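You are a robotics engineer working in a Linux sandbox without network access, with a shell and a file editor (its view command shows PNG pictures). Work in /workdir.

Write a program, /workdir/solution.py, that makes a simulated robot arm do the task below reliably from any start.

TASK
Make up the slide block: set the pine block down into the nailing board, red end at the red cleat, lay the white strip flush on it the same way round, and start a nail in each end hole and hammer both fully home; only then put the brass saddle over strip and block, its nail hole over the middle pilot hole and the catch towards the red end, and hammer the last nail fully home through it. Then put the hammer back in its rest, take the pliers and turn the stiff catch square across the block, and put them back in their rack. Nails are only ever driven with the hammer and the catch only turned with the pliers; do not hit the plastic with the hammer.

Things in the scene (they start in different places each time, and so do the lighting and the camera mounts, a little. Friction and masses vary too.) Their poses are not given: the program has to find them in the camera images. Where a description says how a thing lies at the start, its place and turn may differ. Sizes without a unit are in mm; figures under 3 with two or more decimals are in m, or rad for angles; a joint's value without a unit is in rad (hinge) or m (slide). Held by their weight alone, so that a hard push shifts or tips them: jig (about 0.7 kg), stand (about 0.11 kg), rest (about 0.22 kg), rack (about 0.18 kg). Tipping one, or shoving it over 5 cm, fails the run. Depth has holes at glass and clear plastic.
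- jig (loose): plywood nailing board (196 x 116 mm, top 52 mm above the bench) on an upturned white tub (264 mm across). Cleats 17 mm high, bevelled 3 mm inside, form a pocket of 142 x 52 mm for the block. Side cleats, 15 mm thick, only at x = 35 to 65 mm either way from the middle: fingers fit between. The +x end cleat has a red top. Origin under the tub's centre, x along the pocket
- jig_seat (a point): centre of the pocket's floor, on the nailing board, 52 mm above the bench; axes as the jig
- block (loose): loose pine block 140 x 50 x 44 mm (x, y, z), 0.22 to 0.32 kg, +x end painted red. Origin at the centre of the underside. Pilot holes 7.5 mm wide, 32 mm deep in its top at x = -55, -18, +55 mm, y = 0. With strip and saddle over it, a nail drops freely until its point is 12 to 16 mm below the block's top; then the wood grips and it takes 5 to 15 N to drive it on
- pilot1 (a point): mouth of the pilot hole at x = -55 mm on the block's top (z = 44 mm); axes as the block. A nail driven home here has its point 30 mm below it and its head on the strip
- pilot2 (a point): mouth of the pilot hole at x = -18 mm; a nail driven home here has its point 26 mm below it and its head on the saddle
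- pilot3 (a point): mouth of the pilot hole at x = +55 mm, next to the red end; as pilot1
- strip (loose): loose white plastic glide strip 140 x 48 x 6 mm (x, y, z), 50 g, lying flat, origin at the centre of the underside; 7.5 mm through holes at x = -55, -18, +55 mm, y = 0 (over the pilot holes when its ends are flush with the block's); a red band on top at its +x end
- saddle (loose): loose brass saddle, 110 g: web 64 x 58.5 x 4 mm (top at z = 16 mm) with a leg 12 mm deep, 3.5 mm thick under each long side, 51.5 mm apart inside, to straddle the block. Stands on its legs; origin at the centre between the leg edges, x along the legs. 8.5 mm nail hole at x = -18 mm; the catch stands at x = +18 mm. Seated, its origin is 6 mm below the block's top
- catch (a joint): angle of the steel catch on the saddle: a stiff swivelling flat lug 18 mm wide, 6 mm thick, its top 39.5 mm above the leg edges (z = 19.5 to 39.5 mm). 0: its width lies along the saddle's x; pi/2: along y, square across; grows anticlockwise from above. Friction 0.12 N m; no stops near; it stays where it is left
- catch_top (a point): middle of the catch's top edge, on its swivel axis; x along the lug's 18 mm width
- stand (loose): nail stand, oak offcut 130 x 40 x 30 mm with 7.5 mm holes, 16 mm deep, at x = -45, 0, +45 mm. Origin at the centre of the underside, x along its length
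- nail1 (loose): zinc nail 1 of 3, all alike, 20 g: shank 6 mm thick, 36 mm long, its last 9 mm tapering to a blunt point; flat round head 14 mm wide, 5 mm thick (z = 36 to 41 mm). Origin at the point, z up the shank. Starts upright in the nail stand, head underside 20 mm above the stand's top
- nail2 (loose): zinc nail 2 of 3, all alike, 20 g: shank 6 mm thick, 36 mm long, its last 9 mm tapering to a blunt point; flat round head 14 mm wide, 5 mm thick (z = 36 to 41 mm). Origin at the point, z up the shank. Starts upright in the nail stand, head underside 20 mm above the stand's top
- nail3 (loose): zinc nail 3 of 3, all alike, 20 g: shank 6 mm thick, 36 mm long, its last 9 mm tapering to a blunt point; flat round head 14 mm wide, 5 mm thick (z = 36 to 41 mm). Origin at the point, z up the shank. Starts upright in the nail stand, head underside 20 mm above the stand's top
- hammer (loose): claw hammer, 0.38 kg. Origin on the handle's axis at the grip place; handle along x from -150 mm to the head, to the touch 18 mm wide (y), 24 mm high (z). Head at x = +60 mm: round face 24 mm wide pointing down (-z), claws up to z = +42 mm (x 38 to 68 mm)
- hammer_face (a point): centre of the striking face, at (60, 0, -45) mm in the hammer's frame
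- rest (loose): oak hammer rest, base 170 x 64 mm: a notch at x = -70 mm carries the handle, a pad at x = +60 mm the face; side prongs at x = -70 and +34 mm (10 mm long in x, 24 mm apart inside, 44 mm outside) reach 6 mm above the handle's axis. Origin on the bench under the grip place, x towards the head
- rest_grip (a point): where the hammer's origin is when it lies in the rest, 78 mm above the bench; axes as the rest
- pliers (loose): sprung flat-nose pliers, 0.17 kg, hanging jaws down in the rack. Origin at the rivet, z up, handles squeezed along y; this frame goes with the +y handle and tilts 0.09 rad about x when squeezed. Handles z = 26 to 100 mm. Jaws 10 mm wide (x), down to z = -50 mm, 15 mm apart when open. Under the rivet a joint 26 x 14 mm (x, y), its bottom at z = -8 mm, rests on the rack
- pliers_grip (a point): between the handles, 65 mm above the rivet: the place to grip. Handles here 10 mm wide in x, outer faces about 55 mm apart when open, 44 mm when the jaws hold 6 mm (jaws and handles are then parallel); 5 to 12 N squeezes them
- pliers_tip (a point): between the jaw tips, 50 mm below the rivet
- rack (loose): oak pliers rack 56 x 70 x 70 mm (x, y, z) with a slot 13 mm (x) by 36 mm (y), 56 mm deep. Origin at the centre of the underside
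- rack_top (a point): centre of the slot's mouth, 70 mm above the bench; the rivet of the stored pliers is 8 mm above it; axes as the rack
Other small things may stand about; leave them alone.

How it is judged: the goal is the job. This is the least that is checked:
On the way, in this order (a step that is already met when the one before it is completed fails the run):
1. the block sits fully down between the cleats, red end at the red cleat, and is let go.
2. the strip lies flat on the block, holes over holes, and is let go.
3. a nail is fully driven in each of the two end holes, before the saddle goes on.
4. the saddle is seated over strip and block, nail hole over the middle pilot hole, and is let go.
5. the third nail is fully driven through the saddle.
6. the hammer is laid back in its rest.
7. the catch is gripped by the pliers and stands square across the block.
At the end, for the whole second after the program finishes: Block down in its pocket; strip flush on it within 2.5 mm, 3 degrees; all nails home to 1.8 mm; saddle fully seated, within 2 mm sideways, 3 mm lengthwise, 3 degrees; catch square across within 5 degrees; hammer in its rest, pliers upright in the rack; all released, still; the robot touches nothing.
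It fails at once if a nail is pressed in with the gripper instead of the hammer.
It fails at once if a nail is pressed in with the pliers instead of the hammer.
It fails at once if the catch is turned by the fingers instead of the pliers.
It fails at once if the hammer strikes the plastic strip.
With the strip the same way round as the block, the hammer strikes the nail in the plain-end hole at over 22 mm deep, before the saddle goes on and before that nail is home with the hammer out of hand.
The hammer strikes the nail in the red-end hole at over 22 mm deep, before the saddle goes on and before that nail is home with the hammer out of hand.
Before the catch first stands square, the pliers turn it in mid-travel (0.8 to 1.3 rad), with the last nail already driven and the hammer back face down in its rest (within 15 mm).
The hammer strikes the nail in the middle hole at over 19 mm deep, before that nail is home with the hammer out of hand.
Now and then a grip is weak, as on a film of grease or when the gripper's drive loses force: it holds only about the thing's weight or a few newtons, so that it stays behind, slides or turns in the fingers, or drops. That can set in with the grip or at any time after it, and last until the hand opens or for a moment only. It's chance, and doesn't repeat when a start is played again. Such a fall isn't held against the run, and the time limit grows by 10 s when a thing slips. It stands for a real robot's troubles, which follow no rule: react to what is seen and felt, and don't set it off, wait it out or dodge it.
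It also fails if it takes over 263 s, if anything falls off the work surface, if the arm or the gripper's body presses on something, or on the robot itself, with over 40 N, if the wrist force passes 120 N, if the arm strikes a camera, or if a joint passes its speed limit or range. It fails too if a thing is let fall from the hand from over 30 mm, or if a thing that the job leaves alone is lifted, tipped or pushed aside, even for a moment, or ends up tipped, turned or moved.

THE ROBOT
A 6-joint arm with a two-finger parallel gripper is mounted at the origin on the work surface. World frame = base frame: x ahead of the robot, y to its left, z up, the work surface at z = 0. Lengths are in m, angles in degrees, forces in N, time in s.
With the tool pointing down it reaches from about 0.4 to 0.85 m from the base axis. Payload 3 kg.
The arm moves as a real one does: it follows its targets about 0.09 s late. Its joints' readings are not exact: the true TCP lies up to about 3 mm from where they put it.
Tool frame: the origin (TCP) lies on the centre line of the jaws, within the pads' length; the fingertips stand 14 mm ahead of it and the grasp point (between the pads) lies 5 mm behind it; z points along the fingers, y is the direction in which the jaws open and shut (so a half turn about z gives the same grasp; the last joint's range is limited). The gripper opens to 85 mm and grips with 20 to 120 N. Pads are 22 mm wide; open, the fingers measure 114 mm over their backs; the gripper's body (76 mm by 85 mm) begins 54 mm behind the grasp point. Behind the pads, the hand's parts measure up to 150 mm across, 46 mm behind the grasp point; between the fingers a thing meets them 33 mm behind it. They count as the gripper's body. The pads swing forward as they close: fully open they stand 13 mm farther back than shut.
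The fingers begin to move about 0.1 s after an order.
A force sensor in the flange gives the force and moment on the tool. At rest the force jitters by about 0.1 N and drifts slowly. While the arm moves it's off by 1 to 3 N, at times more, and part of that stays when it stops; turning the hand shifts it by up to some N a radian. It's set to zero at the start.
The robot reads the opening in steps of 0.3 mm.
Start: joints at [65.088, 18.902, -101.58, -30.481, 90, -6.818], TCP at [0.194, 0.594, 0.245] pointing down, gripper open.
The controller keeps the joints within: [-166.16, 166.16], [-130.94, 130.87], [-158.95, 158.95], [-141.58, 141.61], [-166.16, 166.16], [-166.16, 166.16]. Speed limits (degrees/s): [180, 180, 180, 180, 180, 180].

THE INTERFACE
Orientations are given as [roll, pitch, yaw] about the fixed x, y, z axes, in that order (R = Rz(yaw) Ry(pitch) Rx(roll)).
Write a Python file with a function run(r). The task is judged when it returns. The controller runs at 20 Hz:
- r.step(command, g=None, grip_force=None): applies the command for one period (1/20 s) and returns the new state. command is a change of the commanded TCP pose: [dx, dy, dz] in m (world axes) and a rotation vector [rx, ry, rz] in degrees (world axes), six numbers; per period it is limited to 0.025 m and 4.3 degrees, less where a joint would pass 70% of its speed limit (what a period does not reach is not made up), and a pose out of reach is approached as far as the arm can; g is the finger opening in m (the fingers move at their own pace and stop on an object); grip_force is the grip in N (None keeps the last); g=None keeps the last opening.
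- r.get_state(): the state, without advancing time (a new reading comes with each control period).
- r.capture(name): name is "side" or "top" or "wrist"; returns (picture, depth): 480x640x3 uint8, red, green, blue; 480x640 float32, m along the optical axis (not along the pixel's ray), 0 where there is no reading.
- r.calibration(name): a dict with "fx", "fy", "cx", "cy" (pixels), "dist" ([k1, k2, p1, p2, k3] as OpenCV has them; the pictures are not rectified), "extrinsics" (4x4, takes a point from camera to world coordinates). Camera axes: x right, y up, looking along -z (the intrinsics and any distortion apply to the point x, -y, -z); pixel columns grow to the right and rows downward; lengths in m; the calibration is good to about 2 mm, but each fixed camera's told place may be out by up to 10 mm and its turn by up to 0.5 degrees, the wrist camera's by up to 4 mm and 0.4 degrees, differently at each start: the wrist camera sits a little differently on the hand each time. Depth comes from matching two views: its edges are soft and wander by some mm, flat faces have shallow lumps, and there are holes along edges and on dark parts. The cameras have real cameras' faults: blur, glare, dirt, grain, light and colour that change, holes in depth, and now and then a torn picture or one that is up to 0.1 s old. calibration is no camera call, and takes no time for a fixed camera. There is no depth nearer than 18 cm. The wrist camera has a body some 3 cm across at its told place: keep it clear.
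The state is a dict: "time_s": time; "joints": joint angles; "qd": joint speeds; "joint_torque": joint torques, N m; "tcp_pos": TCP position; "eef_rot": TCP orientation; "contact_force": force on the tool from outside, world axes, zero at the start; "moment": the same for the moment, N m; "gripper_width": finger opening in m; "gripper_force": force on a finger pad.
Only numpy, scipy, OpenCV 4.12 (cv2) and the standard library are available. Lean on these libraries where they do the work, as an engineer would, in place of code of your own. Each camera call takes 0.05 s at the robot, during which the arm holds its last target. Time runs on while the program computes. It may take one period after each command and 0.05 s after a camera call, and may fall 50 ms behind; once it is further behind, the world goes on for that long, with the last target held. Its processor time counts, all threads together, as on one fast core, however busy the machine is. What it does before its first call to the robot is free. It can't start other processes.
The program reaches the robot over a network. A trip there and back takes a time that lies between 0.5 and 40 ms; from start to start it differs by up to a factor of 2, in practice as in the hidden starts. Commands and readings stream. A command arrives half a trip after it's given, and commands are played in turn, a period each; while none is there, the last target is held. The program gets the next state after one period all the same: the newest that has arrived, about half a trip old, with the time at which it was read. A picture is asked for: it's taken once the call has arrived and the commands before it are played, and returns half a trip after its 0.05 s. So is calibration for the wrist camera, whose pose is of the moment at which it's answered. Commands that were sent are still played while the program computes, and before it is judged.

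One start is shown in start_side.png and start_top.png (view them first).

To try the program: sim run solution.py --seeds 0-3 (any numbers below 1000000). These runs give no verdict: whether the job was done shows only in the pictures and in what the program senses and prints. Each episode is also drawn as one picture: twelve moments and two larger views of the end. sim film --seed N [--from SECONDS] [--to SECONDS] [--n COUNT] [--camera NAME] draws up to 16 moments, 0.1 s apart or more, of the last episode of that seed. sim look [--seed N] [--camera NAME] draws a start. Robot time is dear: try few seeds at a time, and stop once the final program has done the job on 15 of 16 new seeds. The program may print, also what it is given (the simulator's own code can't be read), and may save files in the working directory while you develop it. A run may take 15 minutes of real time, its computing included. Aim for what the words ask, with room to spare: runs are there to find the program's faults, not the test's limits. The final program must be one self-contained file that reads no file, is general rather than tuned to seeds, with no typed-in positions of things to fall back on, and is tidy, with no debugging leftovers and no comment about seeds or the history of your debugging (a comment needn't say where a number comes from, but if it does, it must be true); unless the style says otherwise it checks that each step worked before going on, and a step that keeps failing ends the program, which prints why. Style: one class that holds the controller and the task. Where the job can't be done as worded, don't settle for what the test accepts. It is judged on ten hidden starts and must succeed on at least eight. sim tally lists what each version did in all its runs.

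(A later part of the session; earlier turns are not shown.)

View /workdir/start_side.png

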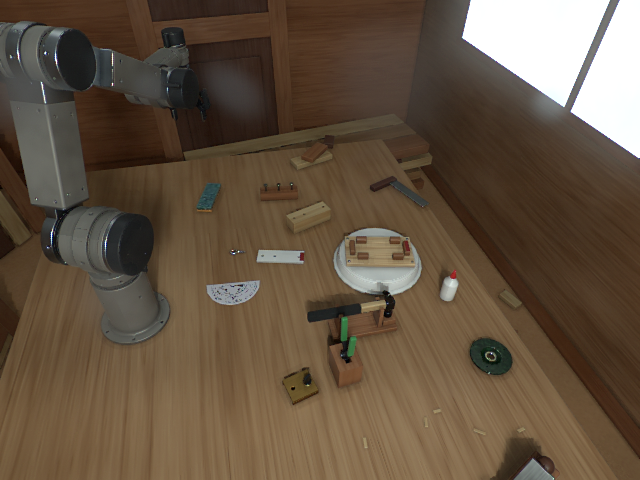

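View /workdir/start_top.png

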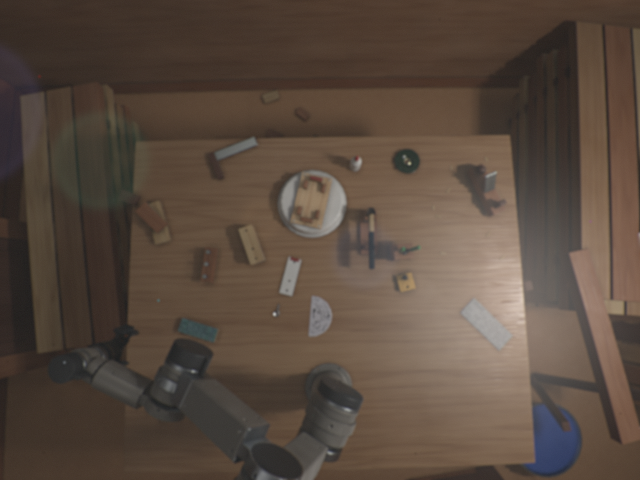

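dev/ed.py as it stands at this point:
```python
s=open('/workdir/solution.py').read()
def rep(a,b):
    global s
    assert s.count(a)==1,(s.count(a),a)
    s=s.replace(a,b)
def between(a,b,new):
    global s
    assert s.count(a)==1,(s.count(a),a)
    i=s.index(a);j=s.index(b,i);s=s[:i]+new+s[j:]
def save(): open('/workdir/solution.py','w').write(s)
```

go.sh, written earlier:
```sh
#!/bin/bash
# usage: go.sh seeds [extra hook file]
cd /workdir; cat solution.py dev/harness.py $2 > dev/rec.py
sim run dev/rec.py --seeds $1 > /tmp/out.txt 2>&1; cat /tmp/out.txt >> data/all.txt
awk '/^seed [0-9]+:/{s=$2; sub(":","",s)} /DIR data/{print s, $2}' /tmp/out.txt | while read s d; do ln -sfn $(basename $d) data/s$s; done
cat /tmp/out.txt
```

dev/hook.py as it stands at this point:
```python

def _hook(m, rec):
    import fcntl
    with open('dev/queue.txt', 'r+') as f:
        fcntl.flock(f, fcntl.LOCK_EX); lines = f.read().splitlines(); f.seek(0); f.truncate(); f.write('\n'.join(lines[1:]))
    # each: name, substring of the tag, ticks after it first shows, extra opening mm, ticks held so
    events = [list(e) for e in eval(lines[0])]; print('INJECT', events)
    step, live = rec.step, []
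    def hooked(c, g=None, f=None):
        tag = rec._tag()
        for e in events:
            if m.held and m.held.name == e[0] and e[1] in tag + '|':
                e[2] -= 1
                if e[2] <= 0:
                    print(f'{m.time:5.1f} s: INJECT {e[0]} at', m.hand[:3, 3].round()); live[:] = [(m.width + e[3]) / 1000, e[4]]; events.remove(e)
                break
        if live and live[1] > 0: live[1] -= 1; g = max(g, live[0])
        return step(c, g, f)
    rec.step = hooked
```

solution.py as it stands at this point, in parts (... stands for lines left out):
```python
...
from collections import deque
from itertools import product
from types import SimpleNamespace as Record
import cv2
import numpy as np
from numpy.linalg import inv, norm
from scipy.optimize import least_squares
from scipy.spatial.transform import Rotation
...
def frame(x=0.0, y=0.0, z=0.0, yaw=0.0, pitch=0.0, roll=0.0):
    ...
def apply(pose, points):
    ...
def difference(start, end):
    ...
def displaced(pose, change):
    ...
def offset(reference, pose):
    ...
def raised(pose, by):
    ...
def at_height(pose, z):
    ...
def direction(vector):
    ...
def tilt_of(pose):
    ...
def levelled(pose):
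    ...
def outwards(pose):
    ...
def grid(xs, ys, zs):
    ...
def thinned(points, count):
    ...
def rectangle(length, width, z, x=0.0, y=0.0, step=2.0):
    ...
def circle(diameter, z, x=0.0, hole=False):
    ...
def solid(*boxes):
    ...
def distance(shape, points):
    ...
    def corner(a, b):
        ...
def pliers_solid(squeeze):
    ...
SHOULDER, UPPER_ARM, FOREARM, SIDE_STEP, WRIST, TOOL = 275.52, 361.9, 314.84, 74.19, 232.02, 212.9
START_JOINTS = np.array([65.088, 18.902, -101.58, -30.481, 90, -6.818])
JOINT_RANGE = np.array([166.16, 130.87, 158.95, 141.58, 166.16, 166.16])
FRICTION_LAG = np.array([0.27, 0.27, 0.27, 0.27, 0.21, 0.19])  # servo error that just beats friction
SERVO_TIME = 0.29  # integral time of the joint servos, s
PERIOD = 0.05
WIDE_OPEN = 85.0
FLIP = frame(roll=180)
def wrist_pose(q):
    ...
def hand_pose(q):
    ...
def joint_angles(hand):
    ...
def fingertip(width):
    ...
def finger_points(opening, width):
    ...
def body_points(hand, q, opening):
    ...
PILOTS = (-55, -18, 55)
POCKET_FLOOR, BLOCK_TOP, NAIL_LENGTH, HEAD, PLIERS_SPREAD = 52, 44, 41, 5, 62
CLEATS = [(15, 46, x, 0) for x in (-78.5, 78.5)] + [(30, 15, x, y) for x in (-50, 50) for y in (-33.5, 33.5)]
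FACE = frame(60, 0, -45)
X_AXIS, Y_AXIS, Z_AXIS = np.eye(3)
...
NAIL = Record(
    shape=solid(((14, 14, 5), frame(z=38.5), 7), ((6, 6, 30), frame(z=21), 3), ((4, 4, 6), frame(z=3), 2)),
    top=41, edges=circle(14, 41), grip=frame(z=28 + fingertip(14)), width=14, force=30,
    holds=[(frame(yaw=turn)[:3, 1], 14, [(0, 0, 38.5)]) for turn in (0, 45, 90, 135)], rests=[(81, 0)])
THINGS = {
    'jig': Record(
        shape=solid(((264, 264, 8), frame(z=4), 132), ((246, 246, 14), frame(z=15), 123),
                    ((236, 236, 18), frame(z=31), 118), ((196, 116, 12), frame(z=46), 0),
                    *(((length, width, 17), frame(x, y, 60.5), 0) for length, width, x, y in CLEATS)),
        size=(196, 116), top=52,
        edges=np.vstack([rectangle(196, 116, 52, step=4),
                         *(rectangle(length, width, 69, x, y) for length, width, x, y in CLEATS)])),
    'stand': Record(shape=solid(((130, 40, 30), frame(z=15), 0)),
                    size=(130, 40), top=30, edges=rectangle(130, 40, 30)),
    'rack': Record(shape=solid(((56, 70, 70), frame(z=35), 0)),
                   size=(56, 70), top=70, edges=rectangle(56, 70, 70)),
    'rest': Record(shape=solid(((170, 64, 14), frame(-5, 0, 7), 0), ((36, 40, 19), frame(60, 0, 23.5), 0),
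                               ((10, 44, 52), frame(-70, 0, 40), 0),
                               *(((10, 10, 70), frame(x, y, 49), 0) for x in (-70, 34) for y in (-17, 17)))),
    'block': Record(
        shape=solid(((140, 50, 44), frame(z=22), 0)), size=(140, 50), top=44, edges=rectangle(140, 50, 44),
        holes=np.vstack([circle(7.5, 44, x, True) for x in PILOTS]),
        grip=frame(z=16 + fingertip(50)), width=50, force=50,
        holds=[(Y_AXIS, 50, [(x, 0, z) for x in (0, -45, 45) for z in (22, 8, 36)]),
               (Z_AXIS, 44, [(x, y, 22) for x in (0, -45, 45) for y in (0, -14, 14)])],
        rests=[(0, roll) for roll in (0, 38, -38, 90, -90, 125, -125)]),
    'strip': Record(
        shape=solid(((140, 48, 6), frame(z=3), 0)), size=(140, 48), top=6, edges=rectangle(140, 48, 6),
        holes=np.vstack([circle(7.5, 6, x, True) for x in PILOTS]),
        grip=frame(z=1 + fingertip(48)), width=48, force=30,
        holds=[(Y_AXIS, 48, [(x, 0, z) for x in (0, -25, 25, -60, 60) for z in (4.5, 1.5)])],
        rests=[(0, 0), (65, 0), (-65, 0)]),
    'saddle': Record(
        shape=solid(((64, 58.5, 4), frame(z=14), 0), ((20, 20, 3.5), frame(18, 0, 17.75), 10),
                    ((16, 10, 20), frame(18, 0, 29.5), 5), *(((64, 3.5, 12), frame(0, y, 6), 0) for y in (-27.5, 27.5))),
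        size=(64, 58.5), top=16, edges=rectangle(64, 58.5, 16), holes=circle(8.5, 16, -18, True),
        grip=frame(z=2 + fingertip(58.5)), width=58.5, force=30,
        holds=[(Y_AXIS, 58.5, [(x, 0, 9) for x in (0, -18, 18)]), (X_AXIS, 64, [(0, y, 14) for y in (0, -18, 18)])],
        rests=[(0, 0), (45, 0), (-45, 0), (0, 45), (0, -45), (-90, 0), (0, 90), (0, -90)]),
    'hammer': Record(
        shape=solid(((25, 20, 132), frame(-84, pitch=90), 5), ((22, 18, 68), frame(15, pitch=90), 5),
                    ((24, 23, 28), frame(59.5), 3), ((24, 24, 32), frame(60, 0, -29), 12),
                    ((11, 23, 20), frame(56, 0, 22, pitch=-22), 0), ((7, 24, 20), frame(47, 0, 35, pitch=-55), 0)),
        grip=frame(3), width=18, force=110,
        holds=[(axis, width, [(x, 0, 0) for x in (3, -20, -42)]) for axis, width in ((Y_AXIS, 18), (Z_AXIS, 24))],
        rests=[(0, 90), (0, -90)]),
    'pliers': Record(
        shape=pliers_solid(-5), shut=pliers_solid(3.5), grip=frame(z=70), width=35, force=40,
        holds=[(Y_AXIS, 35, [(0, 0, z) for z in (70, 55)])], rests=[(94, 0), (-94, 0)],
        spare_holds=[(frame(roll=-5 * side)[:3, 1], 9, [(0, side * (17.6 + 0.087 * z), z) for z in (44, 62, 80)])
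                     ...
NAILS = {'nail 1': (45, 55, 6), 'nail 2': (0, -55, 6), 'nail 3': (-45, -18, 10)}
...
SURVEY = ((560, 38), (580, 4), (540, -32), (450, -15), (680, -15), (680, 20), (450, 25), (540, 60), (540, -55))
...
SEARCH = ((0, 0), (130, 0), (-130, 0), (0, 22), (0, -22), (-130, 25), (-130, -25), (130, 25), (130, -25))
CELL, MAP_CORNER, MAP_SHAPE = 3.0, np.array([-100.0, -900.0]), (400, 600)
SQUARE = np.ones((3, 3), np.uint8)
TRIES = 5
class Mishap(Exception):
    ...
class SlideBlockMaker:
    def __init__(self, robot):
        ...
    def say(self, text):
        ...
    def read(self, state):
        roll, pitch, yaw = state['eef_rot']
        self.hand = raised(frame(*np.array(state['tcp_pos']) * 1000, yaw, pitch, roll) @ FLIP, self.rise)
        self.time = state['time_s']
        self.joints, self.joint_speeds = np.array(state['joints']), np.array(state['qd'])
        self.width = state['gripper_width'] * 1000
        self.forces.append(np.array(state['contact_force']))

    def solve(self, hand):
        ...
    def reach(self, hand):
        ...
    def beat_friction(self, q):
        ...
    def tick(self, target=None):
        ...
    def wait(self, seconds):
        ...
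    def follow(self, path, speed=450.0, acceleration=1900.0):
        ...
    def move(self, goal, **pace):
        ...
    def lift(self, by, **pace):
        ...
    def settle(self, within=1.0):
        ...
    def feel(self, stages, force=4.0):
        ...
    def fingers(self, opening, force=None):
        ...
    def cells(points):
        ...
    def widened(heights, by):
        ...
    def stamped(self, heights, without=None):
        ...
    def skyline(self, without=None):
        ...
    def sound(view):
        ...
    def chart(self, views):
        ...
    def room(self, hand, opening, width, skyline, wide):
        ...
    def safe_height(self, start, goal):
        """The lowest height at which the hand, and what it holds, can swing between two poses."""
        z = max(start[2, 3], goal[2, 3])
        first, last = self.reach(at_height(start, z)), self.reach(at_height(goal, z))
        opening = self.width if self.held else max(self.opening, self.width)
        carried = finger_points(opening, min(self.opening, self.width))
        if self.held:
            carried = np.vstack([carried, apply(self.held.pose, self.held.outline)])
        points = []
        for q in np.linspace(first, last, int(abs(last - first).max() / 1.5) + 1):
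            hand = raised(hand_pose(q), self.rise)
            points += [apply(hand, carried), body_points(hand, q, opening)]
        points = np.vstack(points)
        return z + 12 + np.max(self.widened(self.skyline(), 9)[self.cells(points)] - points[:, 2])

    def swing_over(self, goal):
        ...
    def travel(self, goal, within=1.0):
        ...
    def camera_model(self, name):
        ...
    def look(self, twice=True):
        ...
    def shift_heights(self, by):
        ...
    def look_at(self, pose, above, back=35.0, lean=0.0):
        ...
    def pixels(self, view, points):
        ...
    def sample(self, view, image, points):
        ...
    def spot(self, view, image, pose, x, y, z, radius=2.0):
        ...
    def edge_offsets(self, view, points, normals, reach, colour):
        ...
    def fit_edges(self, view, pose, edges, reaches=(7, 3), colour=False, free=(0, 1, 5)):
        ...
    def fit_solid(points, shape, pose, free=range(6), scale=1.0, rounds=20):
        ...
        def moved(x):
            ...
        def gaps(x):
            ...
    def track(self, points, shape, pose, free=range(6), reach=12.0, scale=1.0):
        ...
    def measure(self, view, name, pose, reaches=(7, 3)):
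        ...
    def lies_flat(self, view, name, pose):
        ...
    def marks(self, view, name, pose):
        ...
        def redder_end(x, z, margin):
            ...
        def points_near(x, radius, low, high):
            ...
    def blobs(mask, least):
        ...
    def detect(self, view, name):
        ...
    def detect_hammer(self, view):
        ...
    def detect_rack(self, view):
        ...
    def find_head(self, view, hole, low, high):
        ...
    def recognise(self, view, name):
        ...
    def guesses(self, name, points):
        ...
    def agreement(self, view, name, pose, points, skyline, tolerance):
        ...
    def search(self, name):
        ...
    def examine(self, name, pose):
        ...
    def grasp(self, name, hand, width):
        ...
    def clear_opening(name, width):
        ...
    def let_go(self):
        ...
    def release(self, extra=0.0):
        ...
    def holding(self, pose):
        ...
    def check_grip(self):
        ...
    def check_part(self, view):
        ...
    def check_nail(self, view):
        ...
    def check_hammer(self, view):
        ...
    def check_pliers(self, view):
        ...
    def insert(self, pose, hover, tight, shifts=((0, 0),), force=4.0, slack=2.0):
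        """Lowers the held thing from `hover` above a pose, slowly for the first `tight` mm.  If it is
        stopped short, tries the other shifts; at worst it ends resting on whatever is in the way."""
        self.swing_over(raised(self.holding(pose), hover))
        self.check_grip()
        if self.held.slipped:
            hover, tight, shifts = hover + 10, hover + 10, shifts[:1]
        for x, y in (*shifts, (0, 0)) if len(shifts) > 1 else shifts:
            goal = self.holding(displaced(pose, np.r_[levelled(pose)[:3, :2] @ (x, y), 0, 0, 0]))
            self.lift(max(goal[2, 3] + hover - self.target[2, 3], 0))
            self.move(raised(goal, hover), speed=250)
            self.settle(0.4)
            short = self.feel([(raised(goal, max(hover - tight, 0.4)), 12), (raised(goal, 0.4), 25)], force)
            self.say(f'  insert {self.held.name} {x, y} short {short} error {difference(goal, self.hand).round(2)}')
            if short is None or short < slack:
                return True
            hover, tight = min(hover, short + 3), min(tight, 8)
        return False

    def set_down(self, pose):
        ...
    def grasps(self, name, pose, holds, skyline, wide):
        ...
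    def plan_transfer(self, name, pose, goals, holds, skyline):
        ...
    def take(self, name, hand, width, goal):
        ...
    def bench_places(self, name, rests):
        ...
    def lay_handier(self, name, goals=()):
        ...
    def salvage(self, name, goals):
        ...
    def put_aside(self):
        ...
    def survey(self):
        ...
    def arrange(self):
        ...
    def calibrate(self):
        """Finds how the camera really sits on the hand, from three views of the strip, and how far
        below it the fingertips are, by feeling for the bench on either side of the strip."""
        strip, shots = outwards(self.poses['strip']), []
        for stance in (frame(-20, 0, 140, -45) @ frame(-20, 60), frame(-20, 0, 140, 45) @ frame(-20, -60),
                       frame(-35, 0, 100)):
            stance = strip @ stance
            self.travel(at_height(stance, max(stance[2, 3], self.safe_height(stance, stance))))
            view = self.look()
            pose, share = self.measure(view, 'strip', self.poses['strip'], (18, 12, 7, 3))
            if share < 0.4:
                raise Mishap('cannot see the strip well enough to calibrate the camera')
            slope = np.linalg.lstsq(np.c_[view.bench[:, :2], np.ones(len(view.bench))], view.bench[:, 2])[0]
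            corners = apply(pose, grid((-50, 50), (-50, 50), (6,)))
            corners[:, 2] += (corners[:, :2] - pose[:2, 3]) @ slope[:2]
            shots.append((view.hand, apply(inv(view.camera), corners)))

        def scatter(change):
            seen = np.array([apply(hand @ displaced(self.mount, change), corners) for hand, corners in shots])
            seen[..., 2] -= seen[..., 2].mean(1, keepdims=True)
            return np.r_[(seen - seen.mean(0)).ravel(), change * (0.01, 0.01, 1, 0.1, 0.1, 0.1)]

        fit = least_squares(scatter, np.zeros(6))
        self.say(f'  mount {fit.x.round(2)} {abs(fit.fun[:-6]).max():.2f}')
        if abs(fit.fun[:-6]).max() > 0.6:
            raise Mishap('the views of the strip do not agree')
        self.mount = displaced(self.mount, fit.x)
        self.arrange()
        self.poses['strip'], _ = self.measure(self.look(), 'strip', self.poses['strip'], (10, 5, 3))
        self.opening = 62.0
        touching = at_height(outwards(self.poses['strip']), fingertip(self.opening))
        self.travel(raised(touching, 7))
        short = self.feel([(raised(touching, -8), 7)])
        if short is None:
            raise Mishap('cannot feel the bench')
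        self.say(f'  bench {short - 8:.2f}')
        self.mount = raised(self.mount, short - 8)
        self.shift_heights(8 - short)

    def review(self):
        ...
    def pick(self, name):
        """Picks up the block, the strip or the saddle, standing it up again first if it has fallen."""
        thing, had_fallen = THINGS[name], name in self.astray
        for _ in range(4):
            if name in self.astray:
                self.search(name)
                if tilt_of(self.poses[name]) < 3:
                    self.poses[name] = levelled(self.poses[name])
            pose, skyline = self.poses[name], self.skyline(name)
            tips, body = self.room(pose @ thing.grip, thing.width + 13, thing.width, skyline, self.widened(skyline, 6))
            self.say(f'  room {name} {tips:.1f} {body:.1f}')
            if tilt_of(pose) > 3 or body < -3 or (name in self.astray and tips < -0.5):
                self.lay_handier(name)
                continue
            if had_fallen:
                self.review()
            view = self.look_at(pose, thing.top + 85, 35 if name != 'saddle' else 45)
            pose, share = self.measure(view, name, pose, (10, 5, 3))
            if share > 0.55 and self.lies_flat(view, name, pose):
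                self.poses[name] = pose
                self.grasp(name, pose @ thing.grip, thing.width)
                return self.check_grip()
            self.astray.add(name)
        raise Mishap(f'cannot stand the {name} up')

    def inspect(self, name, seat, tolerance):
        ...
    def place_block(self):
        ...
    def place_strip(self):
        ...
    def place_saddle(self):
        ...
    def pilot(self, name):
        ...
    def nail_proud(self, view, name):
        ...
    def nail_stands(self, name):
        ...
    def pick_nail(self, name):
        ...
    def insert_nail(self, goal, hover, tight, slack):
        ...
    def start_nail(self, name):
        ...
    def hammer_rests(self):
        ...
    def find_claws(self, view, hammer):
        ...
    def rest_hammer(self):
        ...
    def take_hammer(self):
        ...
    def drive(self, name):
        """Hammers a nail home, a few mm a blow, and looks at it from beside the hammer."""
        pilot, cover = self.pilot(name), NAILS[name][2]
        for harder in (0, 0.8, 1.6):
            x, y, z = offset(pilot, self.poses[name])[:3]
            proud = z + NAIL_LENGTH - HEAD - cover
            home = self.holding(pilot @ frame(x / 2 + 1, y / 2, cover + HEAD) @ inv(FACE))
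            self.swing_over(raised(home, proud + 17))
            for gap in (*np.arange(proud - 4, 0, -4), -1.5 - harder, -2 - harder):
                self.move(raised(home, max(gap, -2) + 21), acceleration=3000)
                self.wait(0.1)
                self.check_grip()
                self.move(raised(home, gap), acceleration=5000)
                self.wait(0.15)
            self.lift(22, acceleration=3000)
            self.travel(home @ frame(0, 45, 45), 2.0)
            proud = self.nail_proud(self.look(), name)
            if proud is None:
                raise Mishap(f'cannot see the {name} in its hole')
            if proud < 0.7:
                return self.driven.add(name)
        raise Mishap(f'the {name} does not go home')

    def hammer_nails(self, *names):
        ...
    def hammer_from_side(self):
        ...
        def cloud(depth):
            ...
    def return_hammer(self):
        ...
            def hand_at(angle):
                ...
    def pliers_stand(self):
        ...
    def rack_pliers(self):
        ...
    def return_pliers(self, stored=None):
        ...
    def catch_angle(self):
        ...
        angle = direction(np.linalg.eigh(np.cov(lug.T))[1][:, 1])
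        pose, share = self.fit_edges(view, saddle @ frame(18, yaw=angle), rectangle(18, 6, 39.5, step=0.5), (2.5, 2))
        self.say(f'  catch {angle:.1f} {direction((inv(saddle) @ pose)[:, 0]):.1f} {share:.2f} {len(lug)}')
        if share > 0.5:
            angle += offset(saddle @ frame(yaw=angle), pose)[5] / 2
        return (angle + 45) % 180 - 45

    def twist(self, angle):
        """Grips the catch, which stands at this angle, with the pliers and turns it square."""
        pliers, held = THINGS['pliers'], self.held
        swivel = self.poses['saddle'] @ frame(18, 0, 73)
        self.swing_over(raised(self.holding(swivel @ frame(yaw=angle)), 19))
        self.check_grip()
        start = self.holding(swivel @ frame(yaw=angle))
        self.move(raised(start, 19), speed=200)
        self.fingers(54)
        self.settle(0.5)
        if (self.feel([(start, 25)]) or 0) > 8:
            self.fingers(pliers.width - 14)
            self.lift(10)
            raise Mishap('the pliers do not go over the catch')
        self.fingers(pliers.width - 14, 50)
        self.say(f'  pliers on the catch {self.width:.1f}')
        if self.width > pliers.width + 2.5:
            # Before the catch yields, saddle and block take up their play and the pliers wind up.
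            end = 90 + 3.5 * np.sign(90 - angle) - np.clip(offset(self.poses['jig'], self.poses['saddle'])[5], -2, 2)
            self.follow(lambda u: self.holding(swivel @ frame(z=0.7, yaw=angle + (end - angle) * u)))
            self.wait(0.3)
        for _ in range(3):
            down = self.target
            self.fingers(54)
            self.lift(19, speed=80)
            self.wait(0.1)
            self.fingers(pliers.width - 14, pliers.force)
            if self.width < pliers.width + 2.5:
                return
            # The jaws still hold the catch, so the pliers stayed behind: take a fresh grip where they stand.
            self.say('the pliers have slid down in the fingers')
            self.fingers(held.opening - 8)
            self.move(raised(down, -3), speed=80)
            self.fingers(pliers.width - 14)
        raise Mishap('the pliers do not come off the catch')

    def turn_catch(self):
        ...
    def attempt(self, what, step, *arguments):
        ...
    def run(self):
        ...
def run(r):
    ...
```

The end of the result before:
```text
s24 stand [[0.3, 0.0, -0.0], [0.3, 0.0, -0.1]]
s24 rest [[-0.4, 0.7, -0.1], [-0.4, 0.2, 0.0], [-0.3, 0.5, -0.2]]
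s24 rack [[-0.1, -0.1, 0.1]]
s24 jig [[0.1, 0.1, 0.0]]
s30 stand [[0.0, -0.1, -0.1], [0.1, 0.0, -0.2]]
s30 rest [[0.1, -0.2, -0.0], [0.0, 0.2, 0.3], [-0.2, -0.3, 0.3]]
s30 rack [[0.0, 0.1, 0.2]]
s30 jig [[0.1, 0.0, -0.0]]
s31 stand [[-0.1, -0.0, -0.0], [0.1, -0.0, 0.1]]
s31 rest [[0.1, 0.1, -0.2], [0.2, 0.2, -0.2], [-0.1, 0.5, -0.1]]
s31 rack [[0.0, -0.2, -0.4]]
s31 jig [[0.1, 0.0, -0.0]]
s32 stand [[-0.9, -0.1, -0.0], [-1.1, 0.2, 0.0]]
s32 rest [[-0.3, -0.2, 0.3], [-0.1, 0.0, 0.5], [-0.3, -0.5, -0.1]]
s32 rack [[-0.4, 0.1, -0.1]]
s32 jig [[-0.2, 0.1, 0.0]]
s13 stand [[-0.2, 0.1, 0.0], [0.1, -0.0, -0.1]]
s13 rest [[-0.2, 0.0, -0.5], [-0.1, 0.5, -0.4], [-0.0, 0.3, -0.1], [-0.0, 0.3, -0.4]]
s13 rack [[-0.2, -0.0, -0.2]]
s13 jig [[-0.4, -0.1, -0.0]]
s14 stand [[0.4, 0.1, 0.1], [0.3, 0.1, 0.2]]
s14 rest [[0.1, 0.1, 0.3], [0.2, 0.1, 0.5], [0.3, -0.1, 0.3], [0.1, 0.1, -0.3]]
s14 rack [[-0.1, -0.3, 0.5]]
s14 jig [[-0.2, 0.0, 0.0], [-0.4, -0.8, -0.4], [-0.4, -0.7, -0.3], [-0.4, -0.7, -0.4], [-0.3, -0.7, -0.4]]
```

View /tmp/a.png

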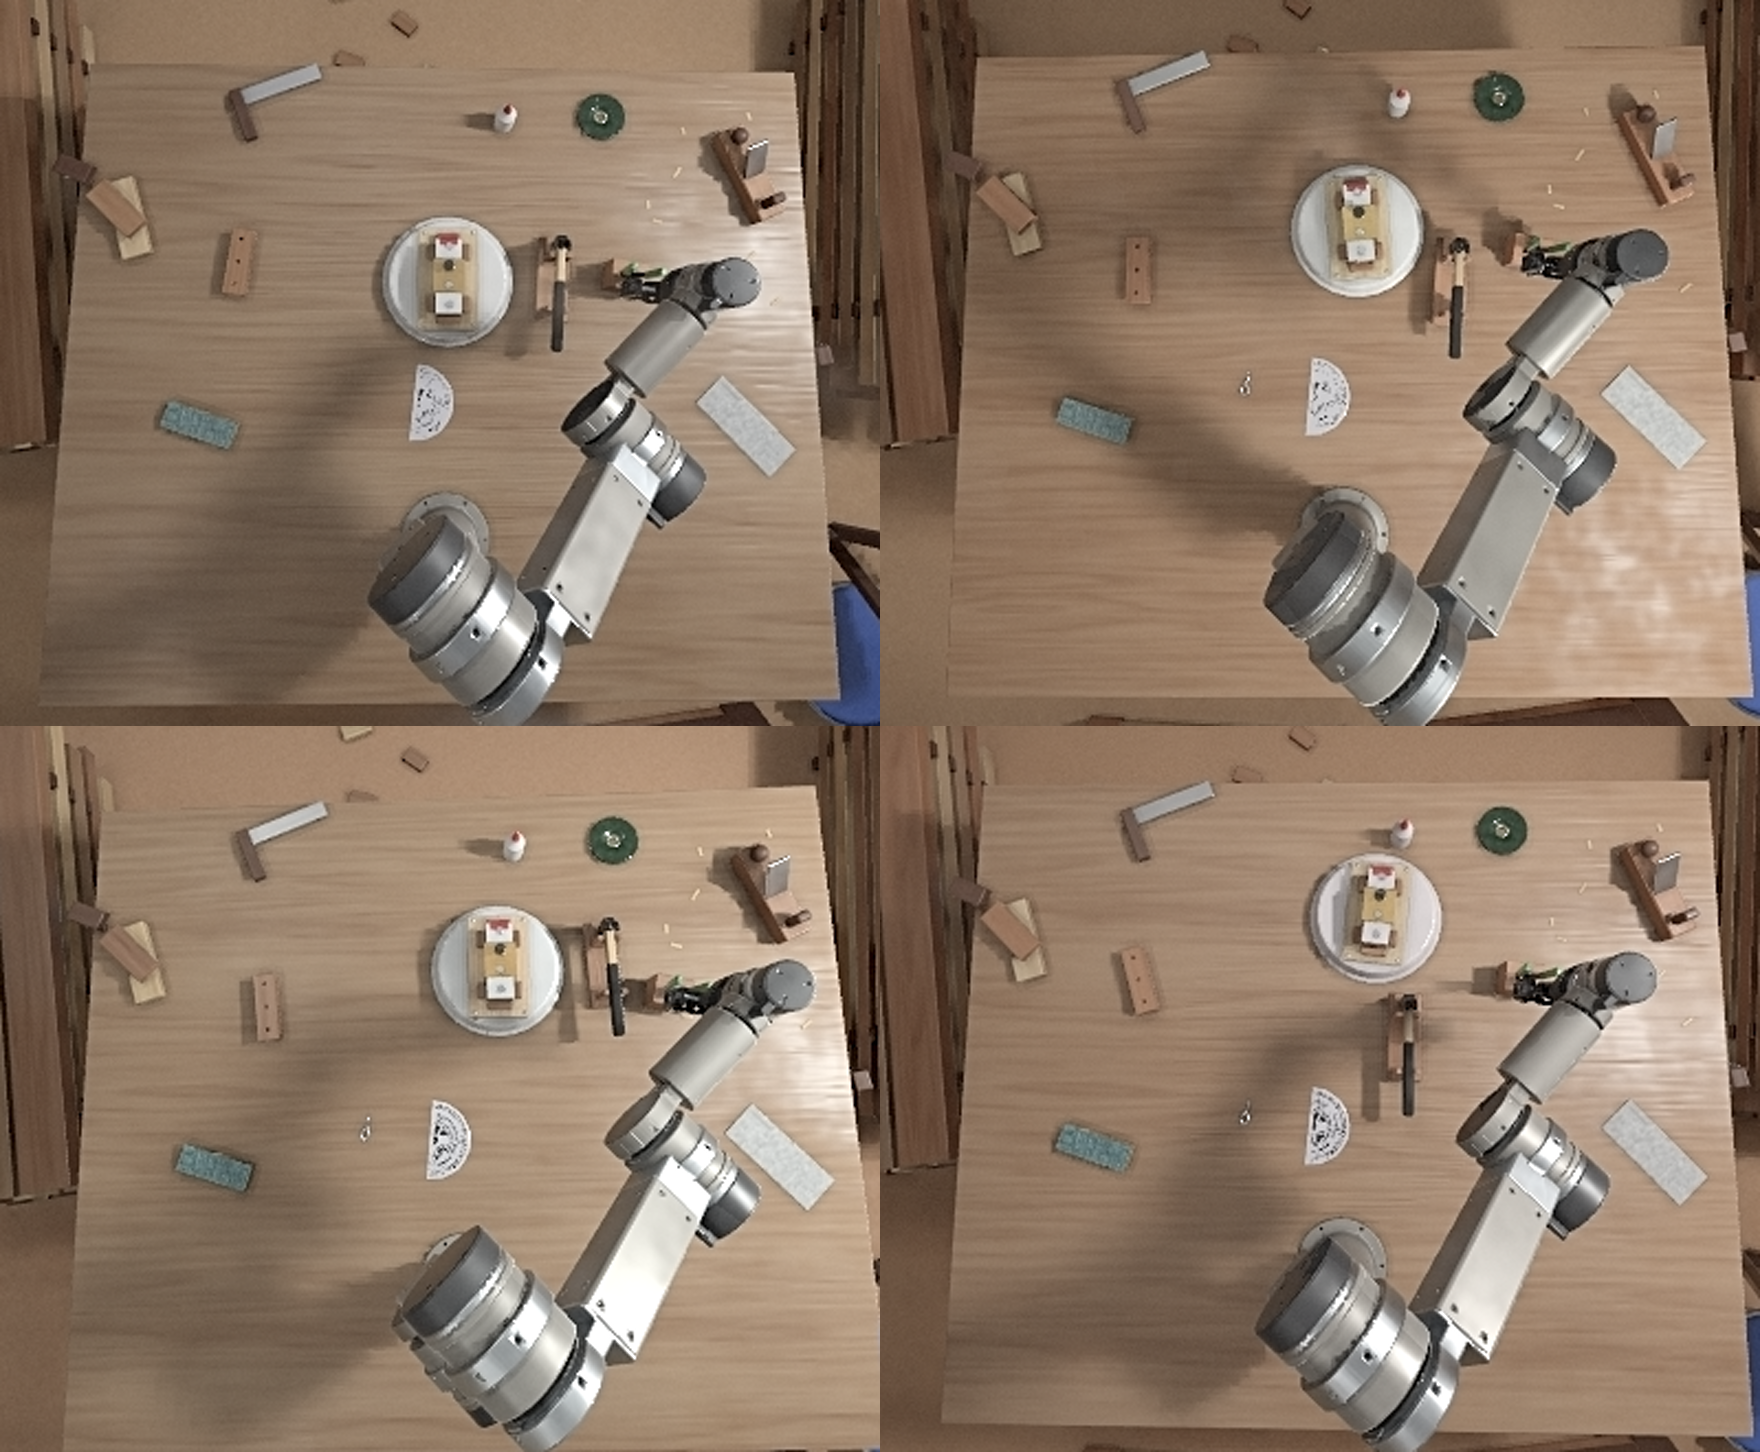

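```bash
cd /workdir && python3 - <<'E'
import sys;sys.path.insert(0,'dev')
from ed import *
rep("self.width = state['gripper_width'] * 1000\n","self.width, self.pad_force = state['gripper_width'] * 1000, state['gripper_force']\n")
rep('''        return z + 12 + np.max(''','''        margin = 40 if self.held and self.held.name == 'hammer' else 12  # its head sinks if the grip weakens
        return z + margin + np.max(''')
rep('''            self.swing_over(raised(home, proud + 17))
''','''            self.swing_over(raised(home, proud + 17))
            self.check_grip()
''')
between("        self.opening = 62.0\n","        short = self.feel([(raised(touching, -8)",'''        self.opening, skyline = 62.0, self.skyline('strip')
        wide = self.widened(skyline, 6)
        for along in (0, -30, 30, -60, 60, -100, 100):
            touching = outwards(self.poses['strip']) @ frame(along, 0, fingertip(self.opening))
            tips, body = self.room(touching, self.opening, self.opening, wide, wide)
            self.say(f'  touch room {along} {tips:.1f} {body:.1f}')
            if tips > -1 and body > 5:
                break
        else:
            raise Mishap('there is no room to feel for the bench')
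        self.travel(raised(touching, 7))
''')
rep("self.opening, skyline = 62.0, self.skyline('strip')\n        wide = self.widened(skyline, 6)","self.opening, wide = 62.0, self.widened(self.skyline('strip'), 3)")
rep("body < -3 or (name in self.astray and tips < -0.5):","body < -3 or tips < -0.5:")
rep('''        self.check_grip()
        start = self.holding(swivel @ frame(yaw=angle))
''','''        self.check_grip()
        self.check_squeeze()
        start = self.holding(swivel @ frame(yaw=angle))
''')
rep('''        if self.width > pliers.width + 2.5:
''','''        if self.width > pliers.width + 2.5 and self.pad_force > 20:
''')
rep('''                return
            # The jaws still hold''','''                return
            self.check_squeeze()
            # The jaws still hold''')
rep('''    def twist(self, angle):''','''    def check_squeeze(self):
        if self.pad_force < 20:
            raise Mishap('the grip is too weak to work the pliers')

    def twist(self, angle):''')
save()
E
python3 - <<'E'
s=open('/workdir/dev/hook.py').read()
s=s.replace("        if live and live[1] > 0:","        if live and g > live[0] + 0.006: live.clear()\n        if live and live[1] > 0:")
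open('/workdir/dev/hook.py','w').write(s)
E
cat > dev/queue.txt <<'E'
[('hammer','drive/swing_over/follow',12,1.75,400),('pliers','twist/swing_over/follow',8,20,400)]
[('hammer','drive/move/follow',22,1.85,400),('pliers','twist/follow',5,13,400)]
[('nail 3','insert/swing_over/follow',28,6,6),('pliers','twist/swing_over/follow',14,32,14)]
[('block','insert/swing_over/follow',16,5,6),('strip','insert/swing_over/follow',22,5,6),('hammer','drive/check_grip',1,4,8),('nail 3','insert/move',1,6,6)]
E
dev/go.sh 33-36 dev/hook.py | grep -vE "hammer neck|insert .*short None|in hand|nail slide|mount|bench|block outline|recognise"
```

```text
seed 33: ran (99.82 s, 7.31 s of it while the program computed)
  peaks (forces smoothed over 0.04 s; joint_speed as a share of its limit): {'wrist_N': 19.06, 'joint_speed': 0.44}
  printed:
    DIR data/run_223752_29521
    INJECT [['hammer', 'drive/move/follow', 22, 1.85, 400], ['pliers', 'twist/follow', 5, 13, 400]]
      4.8 s: finding the things: done
     12.3 s:   touch room 0 0.0 58.3
     14.5 s: calibrating: done
     16.4 s:   room block 16.0 76.9
     26.1 s:   block placed [-0.52 -0.52  0.    0.    0.   -0.04] share 0.97 flat True marks 0.65
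     26.1 s: setting the block: done
     26.1 s:   room strip 1.0 62.2
     33.7 s:   strip placed [ 0.43 -0.33  0.    0.    0.    0.14] share 0.94 flat True marks 1.41
     33.7 s: laying the strip: done
     44.4 s:   nail 1 head [ 0.4  4.4 19.2] proud 8.69
     44.4 s: starting the red end nail: done
     54.9 s:   nail 2 head [-0.1  2.7 19. ] proud 8.48
     54.9 s: starting the plain end nail: done
     56.5 s:   hammer 0.91 rest 0.95 0.4 0.6 -3.3 -0.2 claws True
     62.9 s: INJECT hammer at [463.  -7. 153.]
     63.1 s: hammering the end nails: the hammer has turned in the fingers
     65.8 s:   side 0.94 467 [-3.  -0.  -2.8  0.  63.6  0. ]
     74.5 s:   hammer 0.70 rest 0.93 -47.3 -14.3 46.6 28.1 claws False
     78.1 s:   at [ 492. -203.   95.]
     78.1 s: found the hammer, tilted 110 degrees
     78.1 s: hammering the end nails: cannot get a hold on the hammer as it lies
     82.6 s:   hammer 0.75 rest 0.94 -5.2 17.3 80.8 46.1 claws False
     86.2 s:   at [ 492. -204.   95.]
     86.2 s: found the hammer, tilted 70 degrees
     86.2 s:   plan width 18 tilt 55 -> 15 goal [ 519. -199.   78.] tilt 0
     86.2 s: hammering the end nails: the arm cannot reach [ 524. -200.  384.]
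     88.4 s:   hammer 0.78 rest 0.94 -4.2 17.9 78.2 39.5 claws False
     92.2 s:   at [ 492. -204.   95.]
     92.2 s: found the hammer, tilted 70 degrees
     92.2 s:   plan width 18 tilt 55 -> 15 goal [ 519. -199.   78.] tilt 0
     92.2 s: hammering the end nails: the arm cannot reach [ 523. -198.  384.]
     94.6 s:   hammer 0.76 rest 0.92 -7.1 19.6 79.6 47.6 claws False
     98.0 s:   at [ 491. -204.   95.]
     98.0 s: found the hammer, tilted 70 degrees
     98.0 s:   plan width 18 tilt 55 -> 15 goal [ 519. -199.   78.] tilt 0
     98.0 s: hammering the end nails: the arm cannot reach [ 523. -199.  384.]
     98.0 s: giving up: hammering the end nails has failed 5 times
seed 34: ran (159.04 s, 12.08 s of it while the program computed)
  peaks (forces smoothed over 0.04 s; joint_speed as a share of its limit): {'wrist_N': 37.76, 'joint_speed': 0.49}
  printed:
    DIR data/run_223752_29522
    INJECT [['nail 3', 'insert/swing_over/follow', 28, 6, 6], ['pliers', 'twist/swing_over/follow', 14, 32, 14]]
      5.2 s: finding the things: done
     12.8 s:   touch room 0 0.0 58.3
     15.1 s: calibrating: done
     17.2 s:   room block 16.0 76.9
     27.2 s:   block placed [-0.21 -0.46  0.    0.    0.    0.2 ] share 0.99 flat True marks 0.65
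     27.2 s: setting the block: done
     27.2 s:   room strip 1.0 62.2
     35.3 s:   strip placed [ 0.28 -0.31  0.    0.    0.    0.13] share 0.99 flat True marks 1.17
     35.3 s: laying the strip: done
     46.8 s:   nail 1 head [ 0.4  4.4 19.8] proud 8.66
     46.8 s: starting the red end nail: done
     57.8 s:   nail 2 head [ 0.1  0.6 20.9] proud 9.64
     57.8 s: starting the plain end nail: done
     59.1 s:   hammer 0.95 rest 0.95 2.3 0.5 -2.2 0.1 claws True
     68.0 s:   nail 1 head [ 1.1  0.8 11.2] proud 0.04
     73.1 s:   nail 2 head [ 0.8 -0.7 11.5] proud 0.18
     78.4 s:   hammer 0.96 rest 0.94 -0.1 -0.1 1.4 -0.1 claws True
     78.4 s: hammering the end nails: done
     80.2 s:   room saddle 2.0 43.1
     91.5 s:   saddle placed [-0.52 -0.45  0.    0.    0.   -0.16] share 0.92 flat True marks 577.00
     91.5 s: seating the saddle: done
     97.6 s: INJECT nail 3 at [581.   4. 161.]
     98.2 s: starting the middle nail: the nail 3 has slipped out of the fingers
     99.5 s:   nail 3 head [ 0.2  2.  20. ] proud 4.72
     99.5 s: starting the middle nail: done
    101.0 s:   hammer 0.95 rest 0.94 -0.4 0.2 2.2 -0.1 claws True
    109.0 s:   nail 3 head [ 0.7  0.9 15. ] proud 0.32
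    114.6 s:   hammer 0.95 rest 0.96 0.1 0.3 -1.6 -0.2 claws True
    114.6 s: hammering the middle nail: done
    116.4 s:   catch -163.5 -165.3 1.00 405
    118.1 s:   pliers in rack 0.97 [-0.3 -0.3  0.8 -0.3  0.8  0. ]
    121.9 s: INJECT pliers at [ 625. -114.  263.]
    122.2 s:   pliers 0.76 2475 [ 0.6  0.   4.1  0.  -0.7 -0. ]
    122.2 s: turning the catch: the grip is too weak to work the pliers
    123.1 s: turning the catch: the pliers has slipped out of the fingers
    125.4 s:   pliers in rack 0.00 [ 0.  0.  0.  0.  0. -0.]
    134.7 s:   at [627. -52. 156.]
    134.7 s: found the pliers, tilted 42 degrees
    134.7 s:   plan width 35 tilt 42 -> 2 goal [ 611. -265.   78.] tilt 0
    139.7 s: turning the catch: the fingers missed the pliers
    141.5 s:   pliers in rack 0.00 [0. 0. 0. 0. 0. 0.]
    145.1 s:   at [ 681. -134.   39.]
    145.1 s: found the pliers, tilted 110 degrees
    145.1 s: turning the catch: cannot get a hold on the pliers as it lies
    149.6 s:   pliers in rack 0.00 [ 0.  0.  0.  0.  0. -0.]
    153.3 s:   at [ 681. -135.   39.]
    153.3 s: found the pliers, tilted 110 degrees
    153.3 s: turning the catch: cannot get a hold on the pliers as it lies
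    153.3 s: giving up: turning the catch has failed 5 times
seed 35: ran (171.89 s, 2.73 s of it while the program computed)
  peaks (forces smoothed over 0.04 s; joint_speed as a share of its limit): {'wrist_N': 30.3, 'joint_speed': 0.55}
  printed:
    DIR data/run_223753_29520
    INJECT [['block', 'insert/swing_over/follow', 16, 5, 6], ['strip', 'insert/swing_over/follow', 22, 5, 6], ['hammer', 'drive/check_grip', 1, 4, 8], ['nail 3', 'insert/move', 1, 6, 6]]
      5.0 s: finding the things: done
     12.7 s:   touch room 0 0.0 58.3
     14.6 s: calibrating: done
     16.8 s:   room block 16.0 76.9
     22.2 s: INJECT block at [636. 222. 108.]
     22.7 s: setting the block: the block has slipped out of the fingers
     26.3 s:   at [656. 132.  25.]
     26.3 s: found the block, tilted 90 degrees
     26.3 s:   room block -inf -inf
     26.3 s:   plan width 44 tilt 0 -> 52 goal [571. 366.  15.] tilt 38
     37.3 s:   at [574. 365.  -0.]
     37.3 s: found the block, tilted 0 degrees
     37.3 s:   room block 15.9 76.8
     43.8 s: setting the block: the block has slipped out of the fingers
     47.5 s:   at [575. 365.  -0.]
     47.5 s: found the block, tilted 0 degrees
     47.5 s:   room block 15.9 76.8
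     59.9 s:   block placed [-0.73 -0.02  0.    0.    0.   -0.14] share 0.98 flat True marks 0.58
     59.9 s: setting the block: done
     59.9 s:   room strip 1.0 62.2
     65.6 s: INJECT strip at [652. -35. 124.]
     67.6 s:   insert strip (0, 0) short 2.955256143484519 error [ 1.   -0.46  3.24 -0.1  -0.44 -0.02]
     69.2 s:   strip placed [ 0.34 -0.15  0.    0.    0.   -0.15] share 0.99 flat True marks 0.97
     69.2 s: laying the strip: done
     80.8 s:   nail 1 head [ 0.1  4.2 19.6] proud 8.87
     80.8 s: starting the red end nail: done
     92.2 s:   nail 2 head [ 0.2  3.5 19.6] proud 8.80
     92.2 s: starting the plain end nail: done
     93.3 s:   hammer 0.92 rest 0.95 1.1 -0.4 1.2 0.0 claws True
    101.8 s:   nail 1 head [ 1.8  1.4 11.1] proud -0.12
    106.7 s:   nail 2 head [ 1.8  0.8 10.9] proud -0.01
    111.7 s:   hammer 0.95 rest 0.95 0.2 -0.3 -0.8 1.1 claws True
    111.7 s: hammering the end nails: done
    113.5 s:   room saddle 2.0 61.2
    125.5 s:   saddle placed [-0.62  0.5   0.    0.    0.    0.27] share 0.99 flat True marks 519.00
    125.5 s: seating the saddle: done
    132.8 s: INJECT nail 3 at [643. -64. 162.]
    133.4 s: starting the middle nail: the nail 3 has slipped out of the fingers
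    134.6 s:   nail 3 head [ 0.4  2.8 19.6] proud 4.84
    134.6 s: starting the middle nail: done
    135.8 s:   hammer 0.94 rest 0.95 0.2 -1.1 0.3 0.2 claws True
    143.4 s:   nail 3 head [ 1.5  0.9 15.1] proud 0.25
    148.6 s:   hammer 0.94 rest 0.96 -0.1 0.5 -1.0 1.2 claws True
    148.6 s: hammering the middle nail: done
    150.3 s:   catch -149.6 -150.5 1.00 395
    151.8 s:   pliers in rack 0.97 [-0.2 -0.5  0.4 -0.3  0.3  0. ]
    156.3 s:   pliers 0.94 2223 [ 0.8  0.  -0.6  0.   0.6 -0. ]
    158.3 s:   pliers on the catch 40.8
    162.1 s:   catch 91.1 91.8 1.00 229
    164.8 s:   pliers 0.92 2200 [ 0.8  0.  -0.8  0.   0.4  0. ]
    168.3 s:   insert pliers (0, 0) short 0.3881927926342712 error [ 0.22 -0.1   0.75 -0.01 -0.06 -0.02]
    170.4 s:   pliers in rack 0.97 [-1.4  0.2  0.5 -0.3  0.3  0. ]
    170.4 s: turning the catch: done
    170.4 s: the slide block is made up
seed 36: ran (172.3 s, 1.53 s of it while the program computed)
  peaks (forces smoothed over 0.04 s; joint_speed as a share of its limit): {'wrist_N': 31.16, 'joint_speed': 0.44}
  printed:
    DIR data/run_223752_29525
    INJECT [['hammer', 'drive/swing_over/follow', 12, 1.75, 400], ['pliers', 'twist/swing_over/follow', 8, 20, 400]]
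      5.1 s: finding the things: done
     13.1 s:   touch room 0 0.0 36.3
     15.2 s: calibrating: done
     17.2 s:   room block 16.0 76.9
     26.6 s:   block placed [ 0.04 -0.35  0.    0.    0.    0.07] share 1.00 flat True marks 0.47
     26.6 s: setting the block: done
     26.6 s:   room strip 1.0 22.2
     35.0 s:   strip placed [-0.14 -0.53  0.    0.    0.    0.16] share 0.98 flat True marks 1.24
     35.0 s: laying the strip: done
     46.3 s:   nail 1 head [ 0.1  2.8 20.4] proud 9.59
     46.3 s: starting the red end nail: done
     57.4 s:   nail 2 head [-0.1  2.8 18.8] proud 8.09
     57.4 s: starting the plain end nail: done
     59.3 s:   hammer 0.95 rest 0.96 1.1 -0.4 1.0 0.2 claws True
     63.2 s: INJECT hammer at [ 528. -244.  205.]
     65.1 s: hammering the end nails: the hammer has turned in the fingers
     68.2 s:   side 0.92 859 [-5.5  0.   2.  -0.  24.  -0. ]
     73.5 s:   hammer 0.94 rest 0.96 0.0 0.9 0.1 -0.1 claws True
     82.7 s:   nail 1 head [ 1.1  0.9 11.1] proud 0.22
     87.8 s:   nail 2 head [ 0.7  0.4 10.3] proud -0.05
     93.5 s:   hammer 0.94 rest 0.95 -1.2 -0.1 2.1 0.0 claws True
     93.5 s: hammering the end nails: done
     95.7 s:   room saddle 2.0 61.2
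    106.8 s:   saddle placed [-0.86 -0.35  0.    0.    0.   -0.09] share 0.96 flat True marks 561.00
    106.8 s: seating the saddle: done
    117.6 s:   nail 3 head [-0.2  1.7 18.9] proud 4.21
    117.6 s: starting the middle nail: done
    119.5 s:   hammer 0.95 rest 0.96 -0.9 0.8 -0.4 0.3 claws True
    127.6 s:   nail 3 head [ 0.1  2.  15.2] proud 0.29
    133.6 s:   hammer 0.94 rest 0.96 -0.1 -0.0 1.0 -0.3 claws True
    133.6 s: hammering the middle nail: done
    135.7 s:   catch -153.6 -153.4 1.00 402
    137.7 s:   pliers in rack 0.98 [ 0.2 -0.7  0.5 -0.3  0.3 -0. ]
    141.3 s: INJECT pliers at [ 584. -382.  262.]
    142.4 s:   pliers 0.75 2620 [ 2.   0.   2.6 -0.  -2.4  0. ]
    142.4 s: turning the catch: the grip is too weak to work the pliers
    144.0 s:   pliers 0.82 2362 [-2.   0.   1.1 -0.   2.3 -0. ]
    150.7 s:   catch -153.9 -153.5 1.00 431
    152.8 s:   pliers in rack 0.97 [ 0.4 -0.2  0.4 -0.3  0.4  0. ]
    157.5 s:   pliers 0.92 2165 [ 0.7 -0.  -0.6  0.   0.3  0. ]
    159.5 s:   pliers on the catch 40.8
    163.5 s:   catch 92.1 93.4 0.92 245
    165.5 s:   pliers 0.96 2163 [ 0.7 -0.  -0.7  0.   0.4  0. ]
    168.8 s:   insert pliers (0, 0) short 1.0674798670466998 error [ 0.44 -0.22  1.44 -0.09 -0.08  0.02]
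    170.8 s:   pliers in rack 0.97 [ 0.6 -0.2  0.4 -0.5  0.3  0. ]
    170.8 s: turning the catch: done
    170.8 s: the slide block is made up
seed 33 drawn, picture: /workdir/pics/film_31_33.png
seed 34 drawn, picture: /workdir/pics/film_31_34.png
seed 35 drawn, picture: /workdir/pics/film_31_35.png
seed 36 drawn, picture: /workdir/pics/film_31_36.png
4 run
```

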